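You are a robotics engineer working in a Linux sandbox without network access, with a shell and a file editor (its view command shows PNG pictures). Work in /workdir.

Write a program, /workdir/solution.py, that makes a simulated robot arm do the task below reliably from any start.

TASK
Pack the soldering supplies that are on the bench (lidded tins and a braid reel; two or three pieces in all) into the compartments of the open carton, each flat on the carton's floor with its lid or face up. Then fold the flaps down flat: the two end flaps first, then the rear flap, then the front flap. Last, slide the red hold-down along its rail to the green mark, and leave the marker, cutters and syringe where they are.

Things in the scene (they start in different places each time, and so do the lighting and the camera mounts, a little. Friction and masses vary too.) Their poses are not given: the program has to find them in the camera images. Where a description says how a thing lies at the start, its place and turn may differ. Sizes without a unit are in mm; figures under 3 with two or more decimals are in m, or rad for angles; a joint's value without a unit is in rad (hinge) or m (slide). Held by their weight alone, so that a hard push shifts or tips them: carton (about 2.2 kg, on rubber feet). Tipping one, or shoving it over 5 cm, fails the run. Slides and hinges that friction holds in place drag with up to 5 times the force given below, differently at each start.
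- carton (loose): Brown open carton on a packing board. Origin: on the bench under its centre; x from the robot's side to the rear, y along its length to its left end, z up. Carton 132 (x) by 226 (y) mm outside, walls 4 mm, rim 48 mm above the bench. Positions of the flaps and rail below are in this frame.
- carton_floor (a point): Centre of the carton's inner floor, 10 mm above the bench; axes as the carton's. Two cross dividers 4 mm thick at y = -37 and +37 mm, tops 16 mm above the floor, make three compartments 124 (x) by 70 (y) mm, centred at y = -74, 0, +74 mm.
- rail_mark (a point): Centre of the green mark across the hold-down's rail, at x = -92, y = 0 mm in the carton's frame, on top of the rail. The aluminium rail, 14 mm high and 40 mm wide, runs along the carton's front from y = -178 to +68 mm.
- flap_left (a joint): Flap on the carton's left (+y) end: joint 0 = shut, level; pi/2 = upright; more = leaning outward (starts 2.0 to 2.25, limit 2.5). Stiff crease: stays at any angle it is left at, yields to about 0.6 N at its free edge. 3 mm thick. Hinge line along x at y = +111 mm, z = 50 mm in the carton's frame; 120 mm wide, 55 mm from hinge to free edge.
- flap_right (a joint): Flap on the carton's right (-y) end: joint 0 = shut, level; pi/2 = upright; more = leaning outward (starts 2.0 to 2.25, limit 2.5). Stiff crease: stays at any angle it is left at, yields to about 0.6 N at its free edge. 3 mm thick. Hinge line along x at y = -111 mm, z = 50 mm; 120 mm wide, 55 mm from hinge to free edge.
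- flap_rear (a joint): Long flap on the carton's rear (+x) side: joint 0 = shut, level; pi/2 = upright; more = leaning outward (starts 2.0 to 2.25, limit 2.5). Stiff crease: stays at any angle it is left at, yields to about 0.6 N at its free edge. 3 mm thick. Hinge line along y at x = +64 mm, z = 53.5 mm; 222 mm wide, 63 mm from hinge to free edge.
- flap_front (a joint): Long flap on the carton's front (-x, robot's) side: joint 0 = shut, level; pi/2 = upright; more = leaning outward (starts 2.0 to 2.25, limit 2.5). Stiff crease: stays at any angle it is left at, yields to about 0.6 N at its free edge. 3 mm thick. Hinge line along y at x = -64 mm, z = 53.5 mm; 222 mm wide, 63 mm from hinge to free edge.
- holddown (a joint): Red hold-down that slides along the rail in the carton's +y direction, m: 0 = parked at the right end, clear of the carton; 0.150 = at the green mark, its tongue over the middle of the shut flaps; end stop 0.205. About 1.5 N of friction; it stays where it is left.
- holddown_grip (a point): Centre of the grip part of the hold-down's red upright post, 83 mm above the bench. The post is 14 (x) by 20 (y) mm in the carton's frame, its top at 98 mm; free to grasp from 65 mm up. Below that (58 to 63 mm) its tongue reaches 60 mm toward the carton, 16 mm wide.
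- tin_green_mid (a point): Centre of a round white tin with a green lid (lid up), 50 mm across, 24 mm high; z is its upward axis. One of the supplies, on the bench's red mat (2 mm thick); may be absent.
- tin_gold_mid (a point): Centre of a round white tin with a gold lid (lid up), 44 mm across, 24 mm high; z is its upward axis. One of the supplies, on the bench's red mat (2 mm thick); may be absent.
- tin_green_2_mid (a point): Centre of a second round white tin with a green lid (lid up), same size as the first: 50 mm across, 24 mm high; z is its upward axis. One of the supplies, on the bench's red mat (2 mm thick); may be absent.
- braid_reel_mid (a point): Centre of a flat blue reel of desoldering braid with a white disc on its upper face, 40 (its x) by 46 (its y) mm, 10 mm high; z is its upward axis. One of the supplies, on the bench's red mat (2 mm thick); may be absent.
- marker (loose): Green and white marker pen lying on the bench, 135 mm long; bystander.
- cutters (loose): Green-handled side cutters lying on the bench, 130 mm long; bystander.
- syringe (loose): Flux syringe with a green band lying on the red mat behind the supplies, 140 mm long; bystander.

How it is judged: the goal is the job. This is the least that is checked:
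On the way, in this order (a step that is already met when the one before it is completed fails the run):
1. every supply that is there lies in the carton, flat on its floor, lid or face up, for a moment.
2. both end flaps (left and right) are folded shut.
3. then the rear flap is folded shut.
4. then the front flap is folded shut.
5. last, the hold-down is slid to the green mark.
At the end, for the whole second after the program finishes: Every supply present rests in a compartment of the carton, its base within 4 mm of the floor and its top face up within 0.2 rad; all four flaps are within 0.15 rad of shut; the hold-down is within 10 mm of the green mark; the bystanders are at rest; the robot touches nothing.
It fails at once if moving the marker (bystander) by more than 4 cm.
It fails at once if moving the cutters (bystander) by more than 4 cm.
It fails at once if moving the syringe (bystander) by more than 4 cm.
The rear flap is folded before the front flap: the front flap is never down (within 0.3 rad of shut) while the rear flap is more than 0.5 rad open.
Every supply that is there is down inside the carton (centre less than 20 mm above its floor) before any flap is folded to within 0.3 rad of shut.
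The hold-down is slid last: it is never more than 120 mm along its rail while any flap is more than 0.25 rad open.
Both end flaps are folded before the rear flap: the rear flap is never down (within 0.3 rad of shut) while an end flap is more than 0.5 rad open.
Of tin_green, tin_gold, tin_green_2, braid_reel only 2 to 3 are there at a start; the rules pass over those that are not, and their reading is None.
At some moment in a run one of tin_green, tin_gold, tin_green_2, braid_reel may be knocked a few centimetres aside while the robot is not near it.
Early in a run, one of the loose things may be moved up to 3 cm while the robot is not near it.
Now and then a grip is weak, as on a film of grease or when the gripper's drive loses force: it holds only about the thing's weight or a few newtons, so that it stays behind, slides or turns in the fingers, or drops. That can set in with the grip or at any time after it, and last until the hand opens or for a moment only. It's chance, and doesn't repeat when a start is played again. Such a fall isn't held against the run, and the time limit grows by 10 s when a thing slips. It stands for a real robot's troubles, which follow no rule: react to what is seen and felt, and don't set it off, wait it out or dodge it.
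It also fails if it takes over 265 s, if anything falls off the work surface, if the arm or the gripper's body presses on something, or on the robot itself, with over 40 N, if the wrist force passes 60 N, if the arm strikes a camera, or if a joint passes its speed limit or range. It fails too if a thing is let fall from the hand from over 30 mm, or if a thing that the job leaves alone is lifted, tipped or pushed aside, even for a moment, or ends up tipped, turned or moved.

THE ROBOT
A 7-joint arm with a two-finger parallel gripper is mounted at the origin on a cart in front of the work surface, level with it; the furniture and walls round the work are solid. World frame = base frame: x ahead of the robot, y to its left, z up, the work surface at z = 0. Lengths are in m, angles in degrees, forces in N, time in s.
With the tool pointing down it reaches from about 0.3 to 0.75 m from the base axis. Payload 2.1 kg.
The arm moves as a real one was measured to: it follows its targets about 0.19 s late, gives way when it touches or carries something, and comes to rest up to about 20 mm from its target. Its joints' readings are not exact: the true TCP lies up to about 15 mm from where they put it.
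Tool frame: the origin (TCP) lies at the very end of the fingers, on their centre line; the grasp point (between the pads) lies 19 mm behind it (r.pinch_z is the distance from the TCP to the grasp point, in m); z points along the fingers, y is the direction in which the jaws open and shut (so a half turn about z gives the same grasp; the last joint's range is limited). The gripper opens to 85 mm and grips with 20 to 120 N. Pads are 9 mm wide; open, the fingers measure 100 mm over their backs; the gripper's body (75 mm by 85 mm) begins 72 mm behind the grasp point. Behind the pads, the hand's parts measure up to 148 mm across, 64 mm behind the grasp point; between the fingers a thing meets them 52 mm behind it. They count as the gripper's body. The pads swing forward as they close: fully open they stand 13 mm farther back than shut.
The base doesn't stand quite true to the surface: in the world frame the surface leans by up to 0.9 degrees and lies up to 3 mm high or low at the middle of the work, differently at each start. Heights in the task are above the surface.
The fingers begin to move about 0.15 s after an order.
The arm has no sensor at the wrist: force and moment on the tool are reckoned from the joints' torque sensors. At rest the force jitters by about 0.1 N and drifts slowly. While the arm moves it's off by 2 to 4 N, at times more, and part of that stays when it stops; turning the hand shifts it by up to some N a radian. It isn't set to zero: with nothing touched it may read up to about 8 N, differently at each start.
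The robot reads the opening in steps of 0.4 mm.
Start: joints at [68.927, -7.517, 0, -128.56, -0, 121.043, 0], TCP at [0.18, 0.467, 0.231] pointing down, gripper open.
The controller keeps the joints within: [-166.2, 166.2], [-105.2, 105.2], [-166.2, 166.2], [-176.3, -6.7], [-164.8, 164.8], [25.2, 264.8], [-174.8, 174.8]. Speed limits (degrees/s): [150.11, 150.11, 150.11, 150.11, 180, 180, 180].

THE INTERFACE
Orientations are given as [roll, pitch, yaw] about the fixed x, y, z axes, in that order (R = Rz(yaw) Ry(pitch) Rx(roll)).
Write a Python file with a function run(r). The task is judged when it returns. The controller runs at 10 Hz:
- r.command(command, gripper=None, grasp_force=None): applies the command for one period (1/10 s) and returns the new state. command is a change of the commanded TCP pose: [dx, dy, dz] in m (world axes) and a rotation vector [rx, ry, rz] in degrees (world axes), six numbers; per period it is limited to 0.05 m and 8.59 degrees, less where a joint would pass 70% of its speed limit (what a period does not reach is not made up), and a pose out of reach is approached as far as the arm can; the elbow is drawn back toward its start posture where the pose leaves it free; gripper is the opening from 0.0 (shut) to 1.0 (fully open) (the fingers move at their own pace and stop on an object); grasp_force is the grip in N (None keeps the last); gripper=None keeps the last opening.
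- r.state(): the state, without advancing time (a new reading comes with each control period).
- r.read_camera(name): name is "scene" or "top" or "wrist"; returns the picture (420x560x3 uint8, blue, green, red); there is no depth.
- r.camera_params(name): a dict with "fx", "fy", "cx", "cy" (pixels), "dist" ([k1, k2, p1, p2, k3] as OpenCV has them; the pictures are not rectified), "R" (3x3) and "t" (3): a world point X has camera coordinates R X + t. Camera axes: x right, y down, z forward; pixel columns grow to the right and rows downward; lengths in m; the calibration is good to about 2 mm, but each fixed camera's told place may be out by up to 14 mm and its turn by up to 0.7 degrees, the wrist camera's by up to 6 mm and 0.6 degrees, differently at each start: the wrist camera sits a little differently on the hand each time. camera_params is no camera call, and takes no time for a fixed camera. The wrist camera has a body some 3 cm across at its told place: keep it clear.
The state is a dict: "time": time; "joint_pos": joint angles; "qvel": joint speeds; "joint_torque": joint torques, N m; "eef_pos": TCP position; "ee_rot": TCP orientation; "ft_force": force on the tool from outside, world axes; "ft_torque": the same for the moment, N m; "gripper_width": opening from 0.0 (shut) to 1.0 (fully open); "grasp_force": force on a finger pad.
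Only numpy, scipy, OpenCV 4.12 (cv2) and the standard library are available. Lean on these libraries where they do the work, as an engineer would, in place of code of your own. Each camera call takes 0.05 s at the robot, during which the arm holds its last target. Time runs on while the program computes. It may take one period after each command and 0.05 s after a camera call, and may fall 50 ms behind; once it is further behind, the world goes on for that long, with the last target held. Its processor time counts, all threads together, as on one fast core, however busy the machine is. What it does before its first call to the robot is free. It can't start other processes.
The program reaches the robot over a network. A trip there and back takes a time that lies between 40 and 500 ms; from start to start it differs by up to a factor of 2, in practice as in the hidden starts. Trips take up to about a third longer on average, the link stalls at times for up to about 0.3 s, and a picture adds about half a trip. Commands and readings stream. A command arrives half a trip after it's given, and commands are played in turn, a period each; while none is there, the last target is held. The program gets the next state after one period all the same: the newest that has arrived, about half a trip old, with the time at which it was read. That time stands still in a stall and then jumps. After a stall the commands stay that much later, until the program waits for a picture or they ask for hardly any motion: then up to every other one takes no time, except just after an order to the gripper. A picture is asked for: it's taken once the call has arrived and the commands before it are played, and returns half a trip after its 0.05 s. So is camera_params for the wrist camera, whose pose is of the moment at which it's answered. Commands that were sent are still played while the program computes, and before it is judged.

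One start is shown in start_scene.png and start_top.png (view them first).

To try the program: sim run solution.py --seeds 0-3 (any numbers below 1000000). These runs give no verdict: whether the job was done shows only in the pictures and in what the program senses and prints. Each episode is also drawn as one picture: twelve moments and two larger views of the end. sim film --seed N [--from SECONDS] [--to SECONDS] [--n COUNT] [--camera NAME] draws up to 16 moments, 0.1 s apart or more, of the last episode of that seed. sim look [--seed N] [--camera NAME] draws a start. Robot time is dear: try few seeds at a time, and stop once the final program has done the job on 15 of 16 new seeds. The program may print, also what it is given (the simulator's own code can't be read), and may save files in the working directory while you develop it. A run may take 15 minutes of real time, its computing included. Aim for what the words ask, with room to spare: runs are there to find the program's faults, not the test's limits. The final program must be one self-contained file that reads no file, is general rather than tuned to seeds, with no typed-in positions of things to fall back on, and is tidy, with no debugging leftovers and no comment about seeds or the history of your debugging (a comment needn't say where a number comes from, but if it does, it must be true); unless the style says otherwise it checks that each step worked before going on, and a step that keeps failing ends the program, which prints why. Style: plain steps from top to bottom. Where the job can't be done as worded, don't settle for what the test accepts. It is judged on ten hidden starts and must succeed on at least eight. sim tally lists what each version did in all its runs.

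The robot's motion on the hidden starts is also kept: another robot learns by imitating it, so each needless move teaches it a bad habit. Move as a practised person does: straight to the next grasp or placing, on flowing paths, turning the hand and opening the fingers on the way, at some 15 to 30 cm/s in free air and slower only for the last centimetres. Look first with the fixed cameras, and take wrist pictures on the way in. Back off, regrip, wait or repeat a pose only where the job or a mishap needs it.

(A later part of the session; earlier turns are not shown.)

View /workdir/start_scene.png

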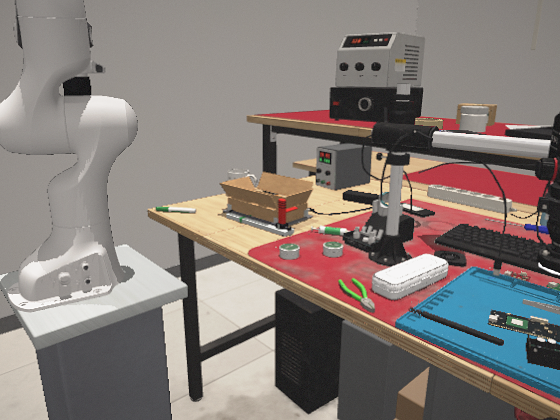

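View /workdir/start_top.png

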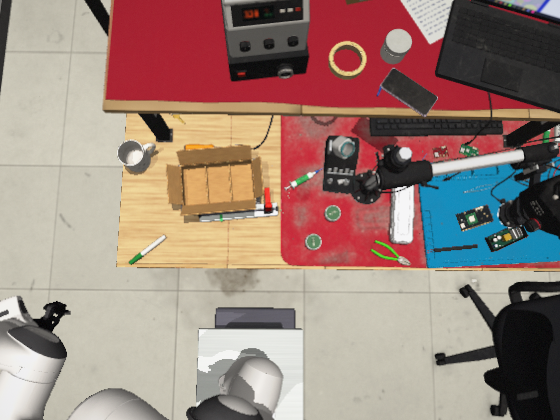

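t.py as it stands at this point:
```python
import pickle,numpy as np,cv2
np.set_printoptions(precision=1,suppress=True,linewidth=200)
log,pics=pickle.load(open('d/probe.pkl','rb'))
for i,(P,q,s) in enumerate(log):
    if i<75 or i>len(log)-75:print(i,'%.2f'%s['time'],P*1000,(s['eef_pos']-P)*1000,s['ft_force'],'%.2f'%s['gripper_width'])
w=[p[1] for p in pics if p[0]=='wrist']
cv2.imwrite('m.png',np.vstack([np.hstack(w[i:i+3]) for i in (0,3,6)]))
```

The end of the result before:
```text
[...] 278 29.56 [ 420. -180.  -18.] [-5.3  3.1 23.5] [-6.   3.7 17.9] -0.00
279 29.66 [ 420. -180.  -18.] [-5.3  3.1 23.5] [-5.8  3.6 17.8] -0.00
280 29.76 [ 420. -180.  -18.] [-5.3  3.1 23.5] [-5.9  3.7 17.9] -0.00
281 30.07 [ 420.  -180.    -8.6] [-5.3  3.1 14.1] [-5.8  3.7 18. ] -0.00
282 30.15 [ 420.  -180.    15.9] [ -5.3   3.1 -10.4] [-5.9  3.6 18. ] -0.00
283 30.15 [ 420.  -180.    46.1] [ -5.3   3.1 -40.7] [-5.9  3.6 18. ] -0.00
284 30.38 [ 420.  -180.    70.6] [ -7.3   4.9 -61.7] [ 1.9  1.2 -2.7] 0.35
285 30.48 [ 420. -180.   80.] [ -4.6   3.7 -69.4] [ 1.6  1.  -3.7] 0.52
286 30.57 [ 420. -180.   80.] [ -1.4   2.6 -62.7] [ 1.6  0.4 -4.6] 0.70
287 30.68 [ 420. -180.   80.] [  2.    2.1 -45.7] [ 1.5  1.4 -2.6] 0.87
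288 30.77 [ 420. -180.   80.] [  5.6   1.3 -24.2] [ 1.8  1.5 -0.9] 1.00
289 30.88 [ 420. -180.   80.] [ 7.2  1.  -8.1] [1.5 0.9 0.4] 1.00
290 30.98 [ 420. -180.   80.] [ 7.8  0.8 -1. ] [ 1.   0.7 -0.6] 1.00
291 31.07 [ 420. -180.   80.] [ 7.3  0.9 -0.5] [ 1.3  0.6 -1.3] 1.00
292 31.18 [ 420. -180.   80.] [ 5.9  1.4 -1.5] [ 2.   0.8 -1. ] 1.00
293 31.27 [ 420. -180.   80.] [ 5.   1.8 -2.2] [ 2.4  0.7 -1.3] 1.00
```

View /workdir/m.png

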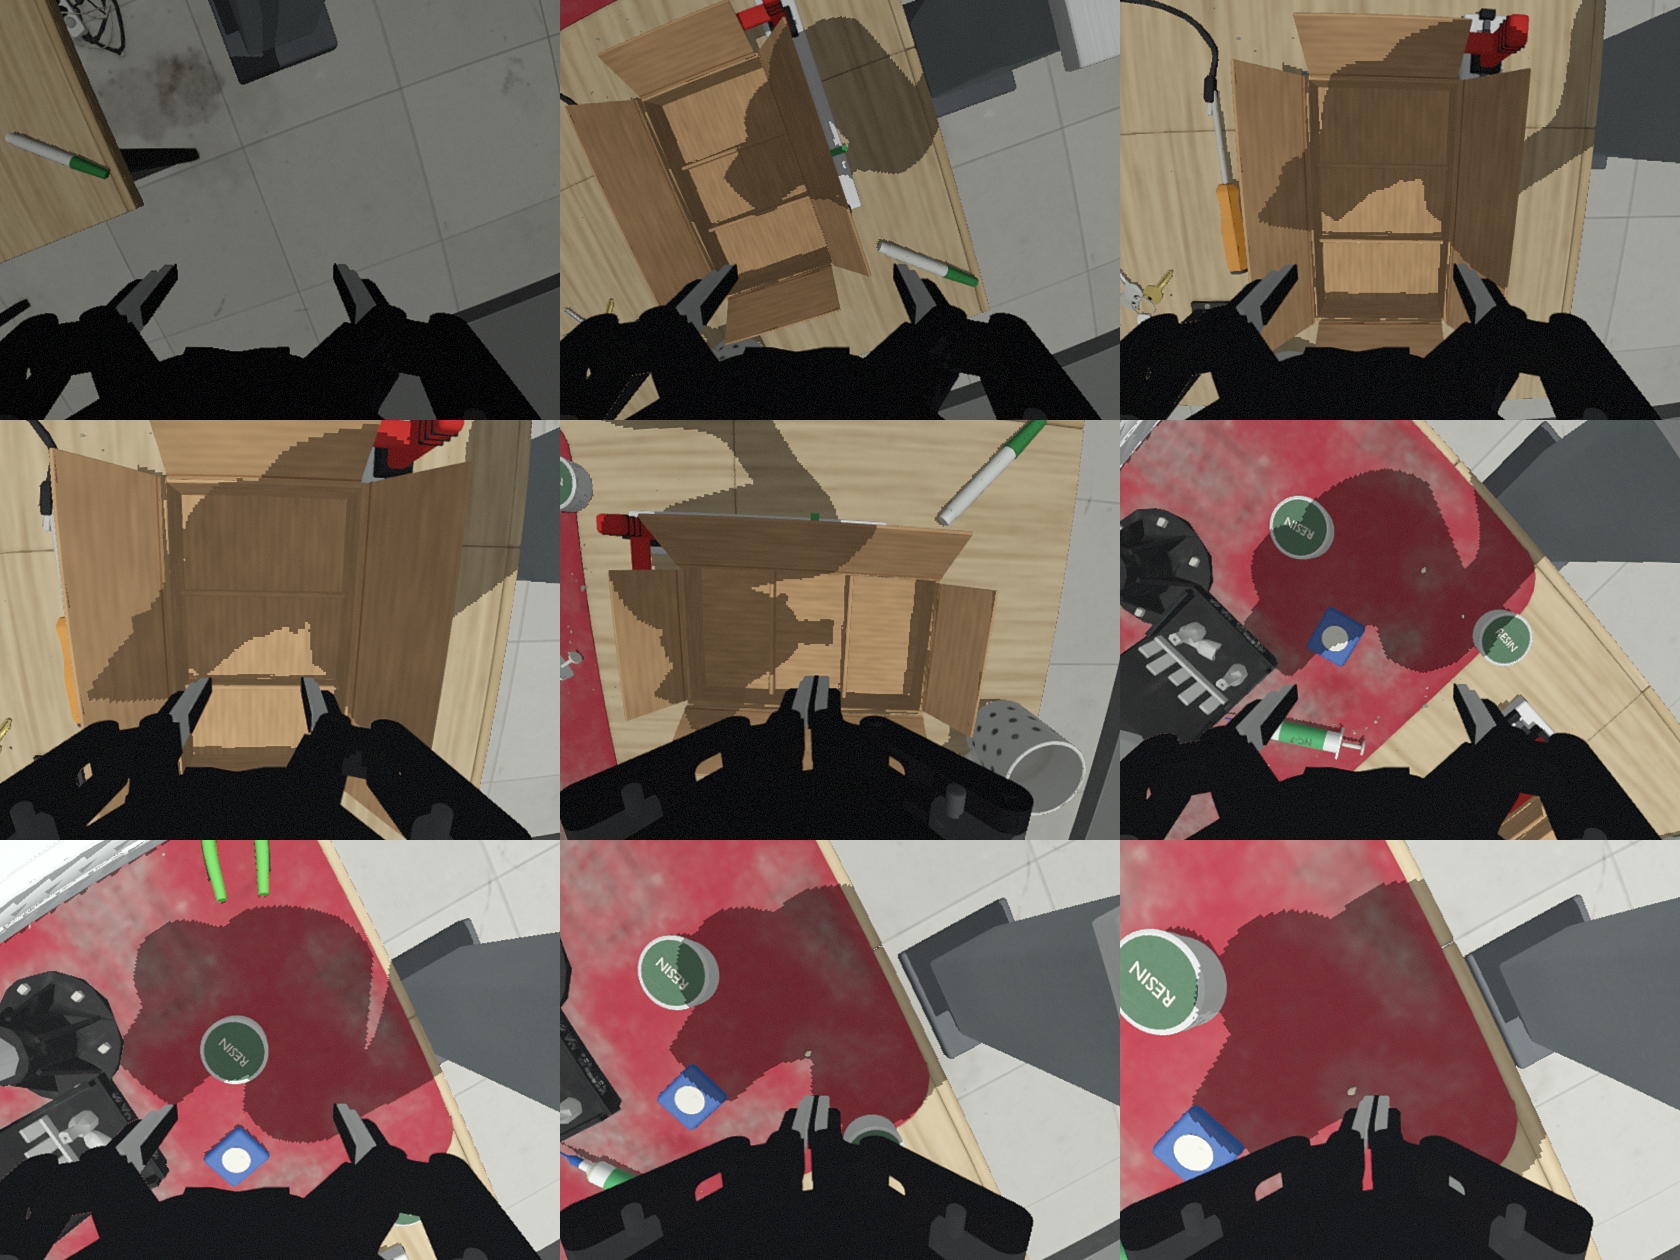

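```bash
cd /workdir; rm d/p_*; cat > probe0.py <<'E'
import numpy as np, cv2, pickle, time,glob
def run(r):
    out={}
    for c in ('top','scene','wrist'):
        out[c]=(r.camera_params(c),r.read_camera(c))
    out['s']=r.state(); print(out['s']['time'],out['s']['joint_pos'].round(2))
    k=int(out['top'][0]['fx']*1e6); print(k)
    pickle.dump(out,open('d/p_%d.pkl'%k,'wb'))
E
time sim run probe0.py --seeds 0-15 | grep -v peaks | grep -v printed; cat > t.py <<'E'
import pickle,glob,numpy as np,cv2
from scipy.spatial.transform import Rotation as Ro
np.set_printoptions(precision=4,suppress=True,linewidth=200)
ims=[];ws=[]
for f in sorted(glob.glob('d/p_*')):
    o=pickle.load(open(f,'rb'))
    s=o['s'];R=Ro.from_euler('xyz',s['ee_rot'],degrees=True).as_matrix()
    p=o['wrist'][0];C=-p['R'].T@p['t']
    print(f,R.T@(C-s['eef_pos']),Ro.from_matrix(R.T@p['R'].T).as_euler('xyz',degrees=True),p['fx'],p['cx'],p['cy'],p['dist'][0])
    ims.append(cv2.resize(o['top'][1][115:275,130:410],None,fx=1.6,fy=1.6,interpolation=cv2.INTER_CUBIC))
    ws.append(cv2.resize(o['wrist'][1][240:320,130:390],(448,138))*2)
cv2.imwrite('m.png',np.vstack([np.hstack(ims[i:i+4]) for i in (0,4,8,12)]+[np.hstack(ws[i:i+4]) for i in (0,4,8,12)]))
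log,pics=pickle.load(open('d/probe.pkl','rb'))
for c,im,p,s in pics:
    if c=='wrist':
        R=Ro.from_euler('xyz',s['ee_rot'],degrees=True).as_matrix();C=-p['R'].T@p['t'];print(R.T@(C-s['eef_pos']),Ro.from_matrix(R.T@p['R'].T).as_euler('xyz',degrees=True))
E
python3 t.py
```

View /workdir/m.png

```text
seed 0: ran (1.67 s)
    0.3583 [  68.93   -7.14   -0.   -128.54   -0.    121.03   -0.  ]
    443637870
seed 1: ran (1.67 s)
    0.3583 [  68.93   -7.14   -0.   -128.54    0.    121.04    0.  ]
    443637870
seed 2: ran (1.68 s)
    0.3667 [  68.93   -7.14    0.   -128.54    0.    121.04    0.  ]
    443637870
seed 3: ran (1.67 s)
    0.3583 [  68.93   -7.14    0.   -128.54   -0.    121.04   -0.  ]
    443637870
seed 4: ran (1.71 s)
    0.3833 [  68.93   -7.14   -0.   -128.54    0.    121.04    0.  ]
    443637870
seed 5: ran (1.69 s)
    0.375 [  68.93   -7.14   -0.   -128.54    0.    121.03    0.  ]
    443637870
seed 6: ran (1.67 s)
    0.3583 [  68.93   -7.14   -0.   -128.54   -0.    121.04   -0.  ]
    443637870
seed 7: ran (1.75 s)
    0.425 [  68.93   -7.14   -0.   -128.54   -0.    121.03   -0.  ]
    443637870
seed 8: ran (1.67 s)
    0.3583 [  68.93   -7.14    0.   -128.54   -0.    121.03   -0.  ]
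    443637870
seed 9: ran (1.67 s)
    0.3583 [  68.93   -7.14    0.   -128.54    0.    121.04    0.  ]
    443637870
seed 10: ran (1.74 s)
    0.4167 [  68.93   -7.14   -0.   -128.54    0.    121.04   -0.  ]
    443637870
seed 11: ran (1.67 s)
    0.3583 [  68.93   -7.14   -0.   -128.54    0.    121.04    0.  ]
    443637870
seed 12: ran (1.67 s)
    0.35 [  68.93   -7.14   -0.   -128.54    0.    121.04   -0.  ]
    443637870
seed 13: ran (1.67 s)
    0.3583 [  68.93   -7.14   -0.   -128.54   -0.    121.04   -0.  ]
    443637870
seed 14: ran (1.67 s)
    0.3583 [  68.93   -7.14   -0.   -128.54   -0.    121.03    0.  ]
    443637870
seed 15: ran (1.67 s)
    0.3583 [  68.93   -7.14    0.   -128.54   -0.    121.03   -0.  ]
    443637870
16 run
d/p_443637870.pkl [-0.0677 -0.0166 -0.1719] [-13.6718   0.0604 -90.0236] 308.7533559295429 278.62486106159946 214.54720965890496 -0.06654403928433086

real	0m22.756s
user	0m0.025s
sys	0m0.007s
Traceback (most recent call last):
  File "/workdir/t.py", line 12, in <module>
    cv2.imwrite('m.png',np.vstack([np.hstack(ims[i:i+4]) for i in (0,4,8,12)]+[np.hstack(ws[i:i+4]) for i in (0,4,8,12)]))
                                   ~~~~~~~~~^^^^^^^^^^^^
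ValueError: need at least one array to concatenate
```

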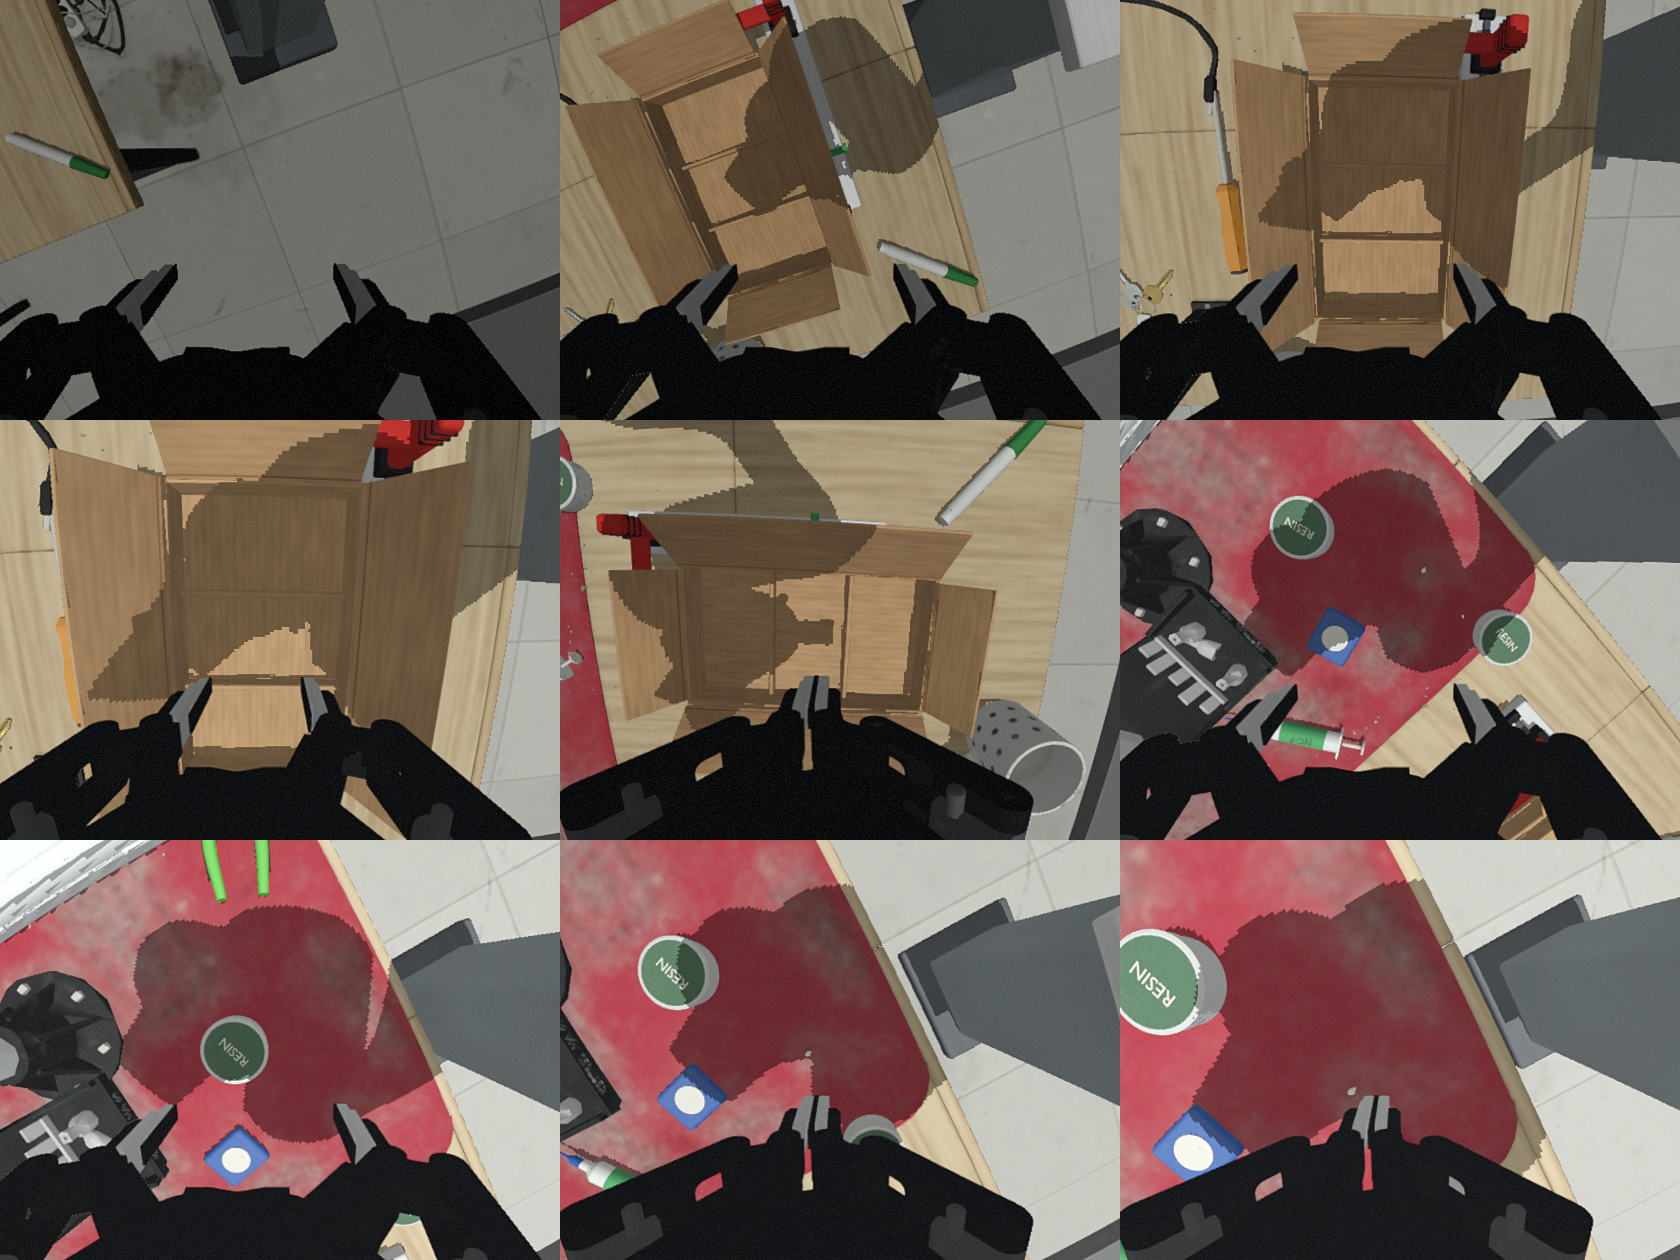

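```bash
cd /workdir; rm d/p_*; sed -i "s/k=int(out\['top'\]\[0\]\['fx'\]\*1e6)/k=int(out['top'][1].sum())/" probe0.py; sim run probe0.py --seeds 0-15 > o.txt; python3 - <<'E'
import re,os
t=open('/workdir/o.txt').read()
for m in re.finditer(r'seed (\d+): ran.*?\]\n\s+(\d+)\n',t,re.S): os.rename(f'/workdir/d/p_{m[2]}.pkl',f'/workdir/d/p_{int(m[1]):02d}.pkl')
E
python3 t.py
```

View /workdir/m.png

```text
d/p_00.pkl [-0.0677 -0.0166 -0.1719] [-13.671    0.0604 -90.0239] 308.7533559295429 278.62486106159946 214.54720965890496 -0.06654403928433086
d/p_01.pkl [-0.0677 -0.0166 -0.1719] [-13.6703   0.0598 -90.025 ] 308.7533559295429 278.62486106159946 214.54720965890496 -0.06654403928433086
d/p_02.pkl [-0.0677 -0.0166 -0.1719] [-13.6714   0.0603 -90.0242] 308.7533559295429 278.62486106159946 214.54720965890496 -0.06654403928433086
d/p_03.pkl [-0.0677 -0.0166 -0.1719] [-13.669    0.0604 -90.0225] 308.7533559295429 278.62486106159946 214.54720965890496 -0.06654403928433086
d/p_04.pkl [-0.0677 -0.0166 -0.1719] [-13.6704   0.0597 -90.0239] 308.7533559295429 278.62486106159946 214.54720965890496 -0.06654403928433086
d/p_05.pkl [-0.0677 -0.0166 -0.1719] [-13.6714   0.0602 -90.0246] 308.7533559295429 278.62486106159946 214.54720965890496 -0.06654403928433086
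d/p_06.pkl [-0.0677 -0.0166 -0.1719] [-13.6696   0.061  -90.0226] 308.7533559295429 278.62486106159946 214.54720965890496 -0.06654403928433086
d/p_07.pkl [-0.0677 -0.0166 -0.1719] [-13.6713   0.0604 -90.0231] 308.7533559295429 278.62486106159946 214.54720965890496 -0.06654403928433086
d/p_08.pkl [-0.0677 -0.0166 -0.1719] [-13.672    0.0608 -90.0223] 308.7533559295429 278.62486106159946 214.54720965890496 -0.06654403928433086
d/p_09.pkl [-0.0677 -0.0166 -0.1719] [-13.671    0.0599 -90.0238] 308.7533559295429 278.62486106159946 214.54720965890496 -0.06654403928433086
d/p_10.pkl [-0.0677 -0.0166 -0.1719] [-13.6712   0.0601 -90.0235] 308.7533559295429 278.62486106159946 214.54720965890496 -0.06654403928433086
d/p_11.pkl [-0.0677 -0.0166 -0.1719] [-13.6699   0.06   -90.0246] 308.7533559295429 278.62486106159946 214.54720965890496 -0.06654403928433086
d/p_12.pkl [-0.0677 -0.0166 -0.1719] [-13.6704   0.0601 -90.0247] 308.7533559295429 278.62486106159946 214.54720965890496 -0.06654403928433086
d/p_13.pkl [-0.0677 -0.0166 -0.1719] [-13.6709   0.0607 -90.0228] 308.7533559295429 278.62486106159946 214.54720965890496 -0.06654403928433086
d/p_14.pkl [-0.0677 -0.0166 -0.1719] [-13.6707   0.0603 -90.0245] 308.7533559295429 278.62486106159946 214.54720965890496 -0.06654403928433086
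d/p_15.pkl [-0.0677 -0.0166 -0.1719] [-13.6718   0.0604 -90.0236] 308.7533559295429 278.62486106159946 214.54720965890496 -0.06654403928433086
[-0.0677 -0.0166 -0.1719] [-13.6713   0.0607 -90.0225]
[-0.0677 -0.0165 -0.1719] [-13.6706   0.061  -90.0199]
[-0.0678 -0.0166 -0.1718] [-13.6947   0.0716 -90.0156]
[-0.0677 -0.0166 -0.1718] [-13.6938   0.0667 -90.0233]
[-0.0677 -0.0166 -0.1719] [-13.6708   0.0611 -90.0188]
[-0.0677 -0.0166 -0.1719] [-13.6808   0.0668 -90.0216]
[-0.0677 -0.0166 -0.1719] [-13.6897   0.0628 -90.0143]
[-0.0677 -0.0166 -0.1719] [-13.671    0.0616 -90.0212]
[-0.0677 -0.0166 -0.1719] [-13.6713   0.0605 -90.0214]
```

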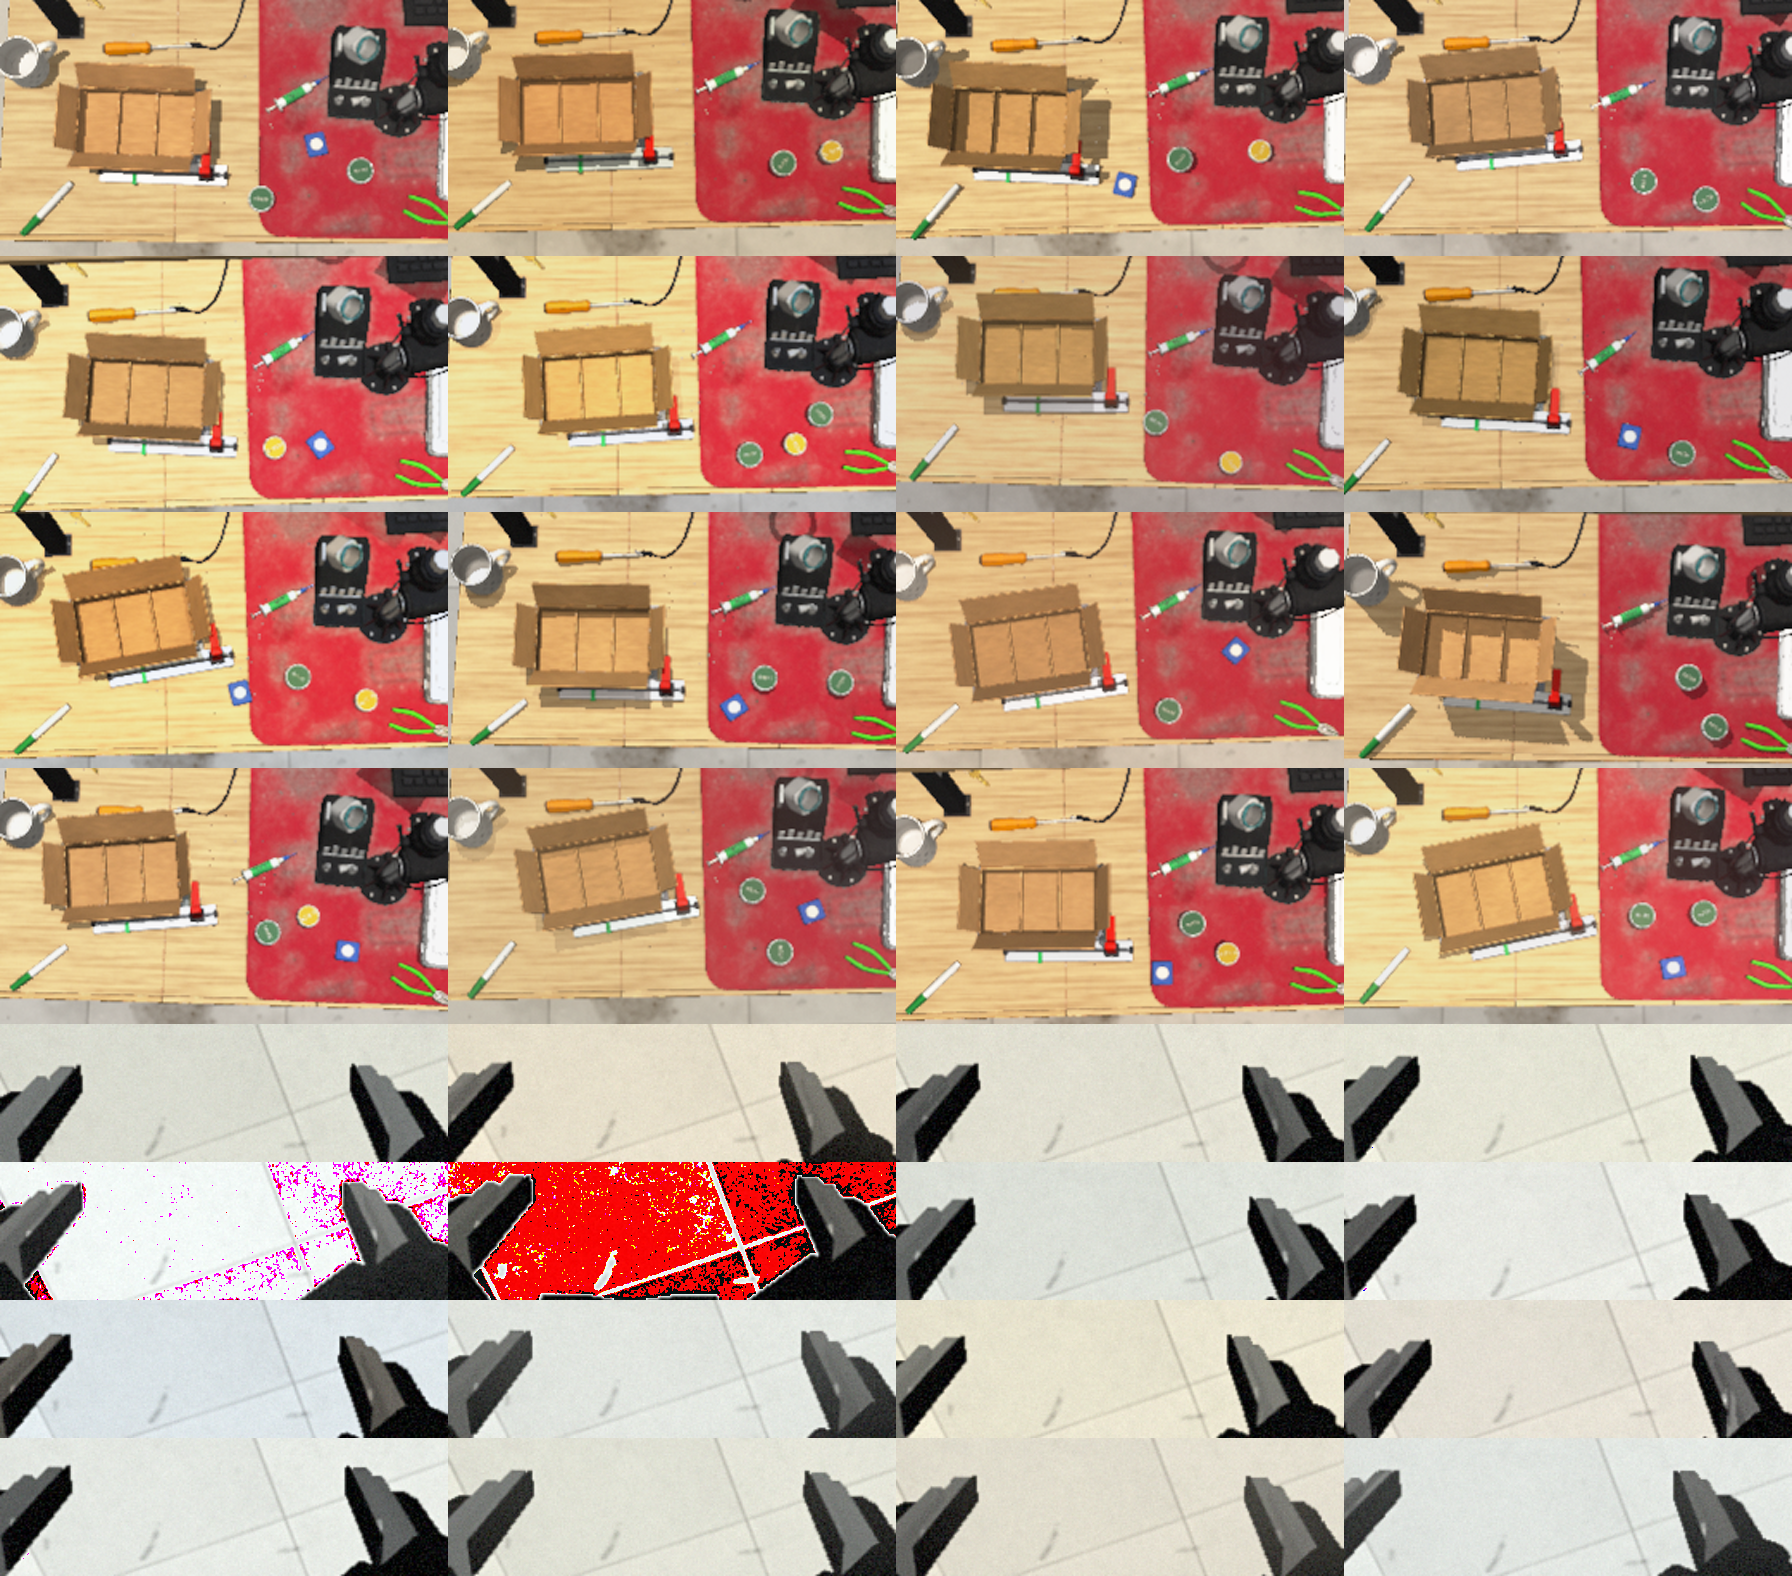

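```bash
cd /workdir; cat > t.py <<'E'
import pickle,glob,numpy as np,cv2
def feats(im):
    f=cv2.GaussianBlur(im.astype('f'),(0,0),.8)+4;L=np.log(f)
    rg=L[...,2]-L[...,1];gb=L[...,1]-L[...,0]
    c=lambda a,lo,hi:cv2.applyColorMap(np.clip((a-lo)/(hi-lo)*255,0,255).astype('u1'),cv2.COLORMAP_TURBO)
    return np.hstack([im,c(rg,0,.5),c(gb,.1,.7)])
rows=[]
for k in (1,5,6,7):
    o=pickle.load(open('d/p_%02d.pkl'%k,'rb'));rows.append(feats(cv2.resize(o['top'][1][125:245,130:410],None,fx=2,fy=2)))
log,pics=pickle.load(open('d/probe.pkl','rb'))
rows+= [feats(pics[4][1]),feats(pics[9][1])]
cv2.imwrite('m.png',np.vstack(rows))
o=pickle.load(open('d/p_00.pkl','rb'))
cv2.imwrite('m2.png',np.hstack([cv2.resize(o['top'][1][70:250,90:450],None,fx=4,fy=4,interpolation=cv2.INTER_CUBIC)]))
E
python3 t.py
```

View /workdir/m.png

View /workdir/m2.png

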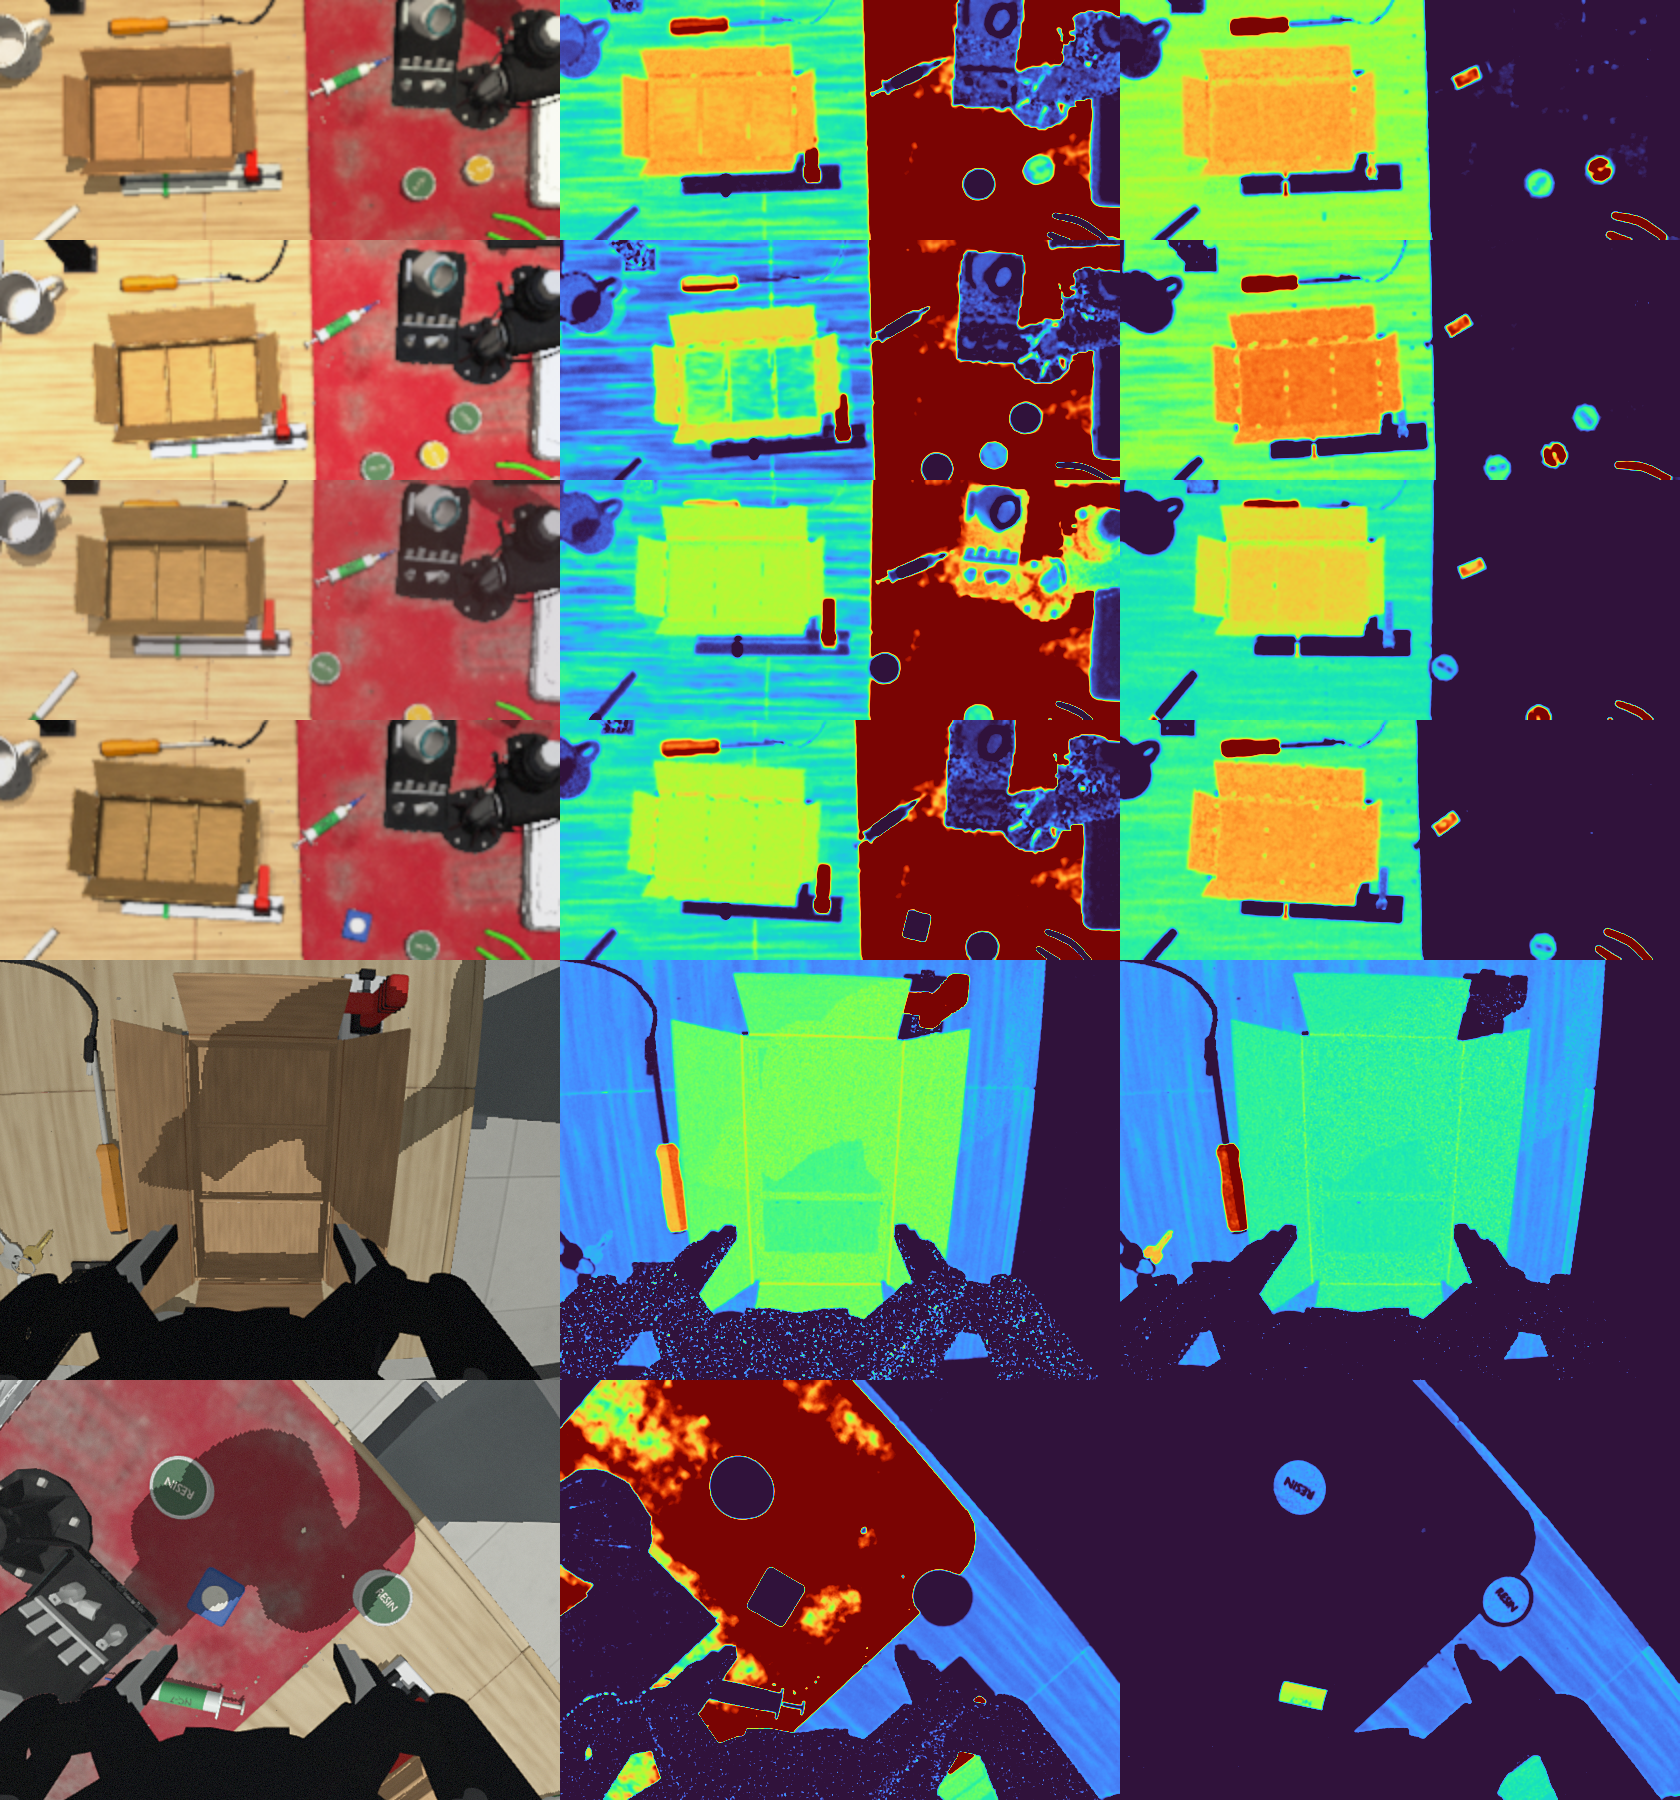

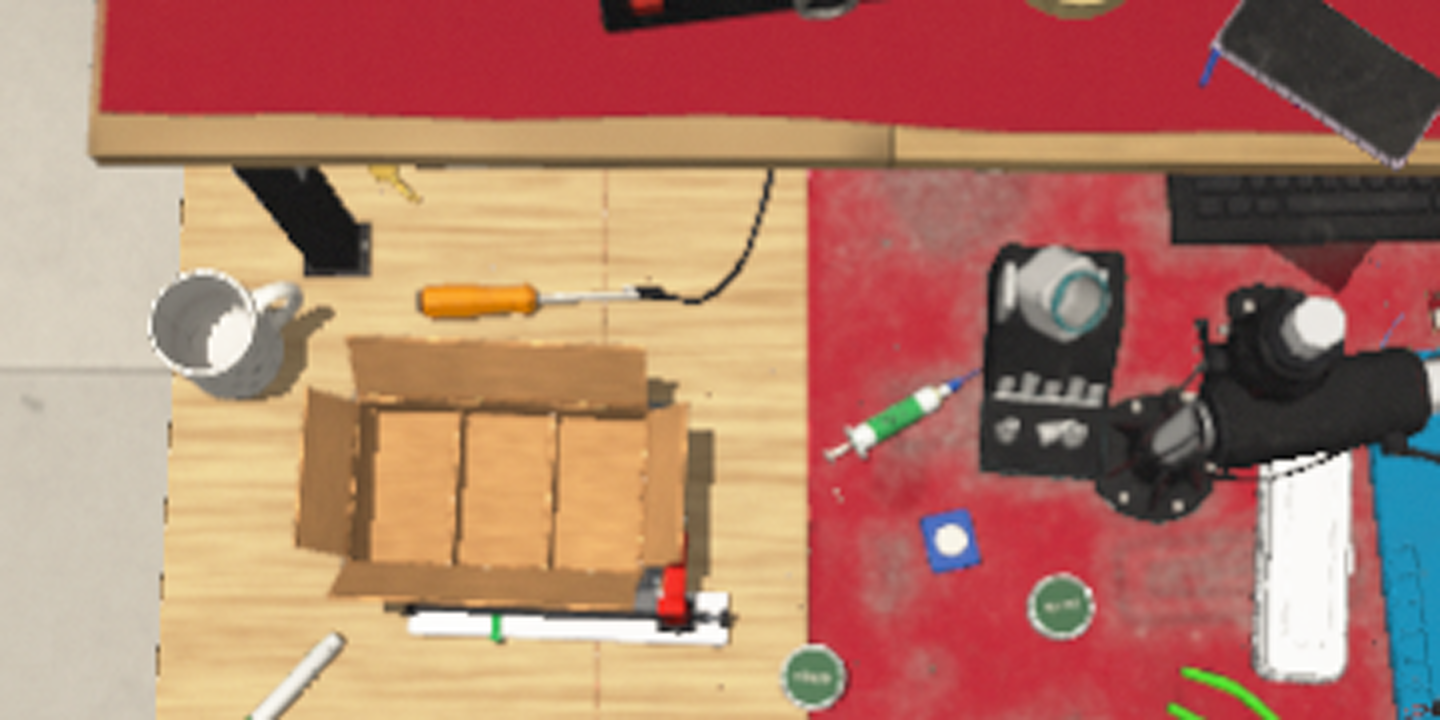

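```bash
cd /workdir; cat > t.py <<'E'
import pickle,glob,numpy as np,cv2
np.set_printoptions(precision=4,suppress=True,linewidth=200)
o=pickle.load(open('d/p_00.pkl','rb'))
def ray(p,uv):
    K=np.array([[p['fx'],0,p['cx']],[0,p['fy'],p['cy']],[0,0,1]])
    n=cv2.undistortPoints(np.array([[uv]],float),K,p['dist'])[0,0]
    d=p['R'].T@[*n,1];return -p['R'].T@p['t'],d/np.linalg.norm(d)
def tri(a,b):
    A=0;B=0
    for c,d in (ray(o['top'][0],a),ray(o['scene'][0],b)):
        M=np.eye(3)-np.outer(d,d);A=A+M;B=B+M@c
    return np.linalg.solve(A,B)
print('shelf',tri((113,110),(250,127)))
print('boom',tri((391,177),(372.5,129)),tri((419,150),(402,79)))
print('mug',tri((141,151),(244,177)))
print('leg',tri((182,138),(279,185)))
print('tin',tri((355.3,221.5),(337,250)))
res=[];ims=[]
for f in sorted(glob.glob('d/p_*')):
    o=pickle.load(open(f,'rb'));im=o['wrist'][1]
    g=cv2.GaussianBlur(cv2.cvtColor(im,cv2.COLOR_BGR2GRAY),(0,0),.7).astype('f')
    floor=np.median(g[230:300,220:290]);m=g<.72*floor
    r=[]
    for a,b,sg in((130,215,1),(290,380,-1)):
        w=m[235:300,a:b];v,u=np.nonzero(w)
        top=np.sort(v)[3];inn=np.median([ (sg*u[v==k]).max() for k in range(top+2,top+8)])*sg
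        r+=[inn+a+sg*.5,top+235-.5]
    res.append(r);print(f,r,floor)
    ims.append(cv2.resize(np.hstack([im[250:290,140:200],im[250:290,310:370]]),None,fx=4,fy=4,interpolation=0))
res=np.array(res);print(res.mean(0),res.std(0),(res[:,2]-res[:,0]).mean(),(res[:,2]-res[:,0]).std())
cv2.imwrite('m.png',cv2.convertScaleAbs(np.vstack([np.hstack(ims[i:i+4]) for i in (0,4,8,12)]),alpha=1.8))
E
python3 t.py
```

View /workdir/m.png

```text
shelf [0.7435 0.3835 0.2808]
boom [ 0.5557 -0.3256  0.31  ] [ 0.5983 -0.3675  0.4149]
mug [0.6824 0.3608 0.1032]
leg [0.7361 0.2393 0.0778]
tin [ 0.4755 -0.2841  0.0301]
d/p_00.pkl [np.float64(177.5), np.float64(264.5), np.float64(332.5), np.float64(263.5)] 108.0
d/p_01.pkl [np.float64(166.5), np.float64(261.5), np.float64(322.5), np.float64(261.5)] 111.0
d/p_02.pkl [np.float64(177.5), np.float64(262.5), np.float64(330.5), np.float64(264.5)] 111.0
d/p_03.pkl [np.float64(173.5), np.float64(258.5), np.float64(330.5), np.float64(258.5)] 113.0
d/p_04.pkl [np.float64(177.5), np.float64(252.5), np.float64(328.5), np.float64(251.5)] 124.0
d/p_05.pkl [np.float64(178.5), np.float64(247.5), np.float64(331.5), np.float64(248.5)] 128.0
d/p_06.pkl [np.float64(175.5), np.float64(260.5), np.float64(334.5), np.float64(260.5)] 110.0
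d/p_07.pkl [np.float64(171.0), np.float64(258.5), np.float64(326.5), np.float64(258.5)] 116.0
d/p_08.pkl [np.float64(170.5), np.float64(259.5), np.float64(326.5), np.float64(260.5)] 112.0
d/p_09.pkl [np.float64(178.5), np.float64(257.5), np.float64(334.5), np.float64(257.5)] 114.0
d/p_10.pkl [np.float64(169.5), np.float64(260.5), np.float64(321.5), np.float64(260.5)] 113.0
d/p_11.pkl [np.float64(180.5), np.float64(262.5), np.float64(332.5), np.float64(263.5)] 111.0
d/p_12.pkl [np.float64(170.5), np.float64(256.5), np.float64(329.5), np.float64(256.5)] 115.0
d/p_13.pkl [np.float64(178.5), np.float64(258.5), np.float64(336.5), np.float64(259.5)] 112.0
d/p_14.pkl [np.float64(176.5), np.float64(261.5), np.float64(332.0), np.float64(262.5)] 110.0
d/p_15.pkl [np.float64(161.5), np.float64(258.5), np.float64(320.5), np.float64(258.5)] 113.0
[173.9688 258.8125 329.4062 259.125 ] [5.0913 3.9956 4.624  4.1212] 155.4375 2.542605700850999
```

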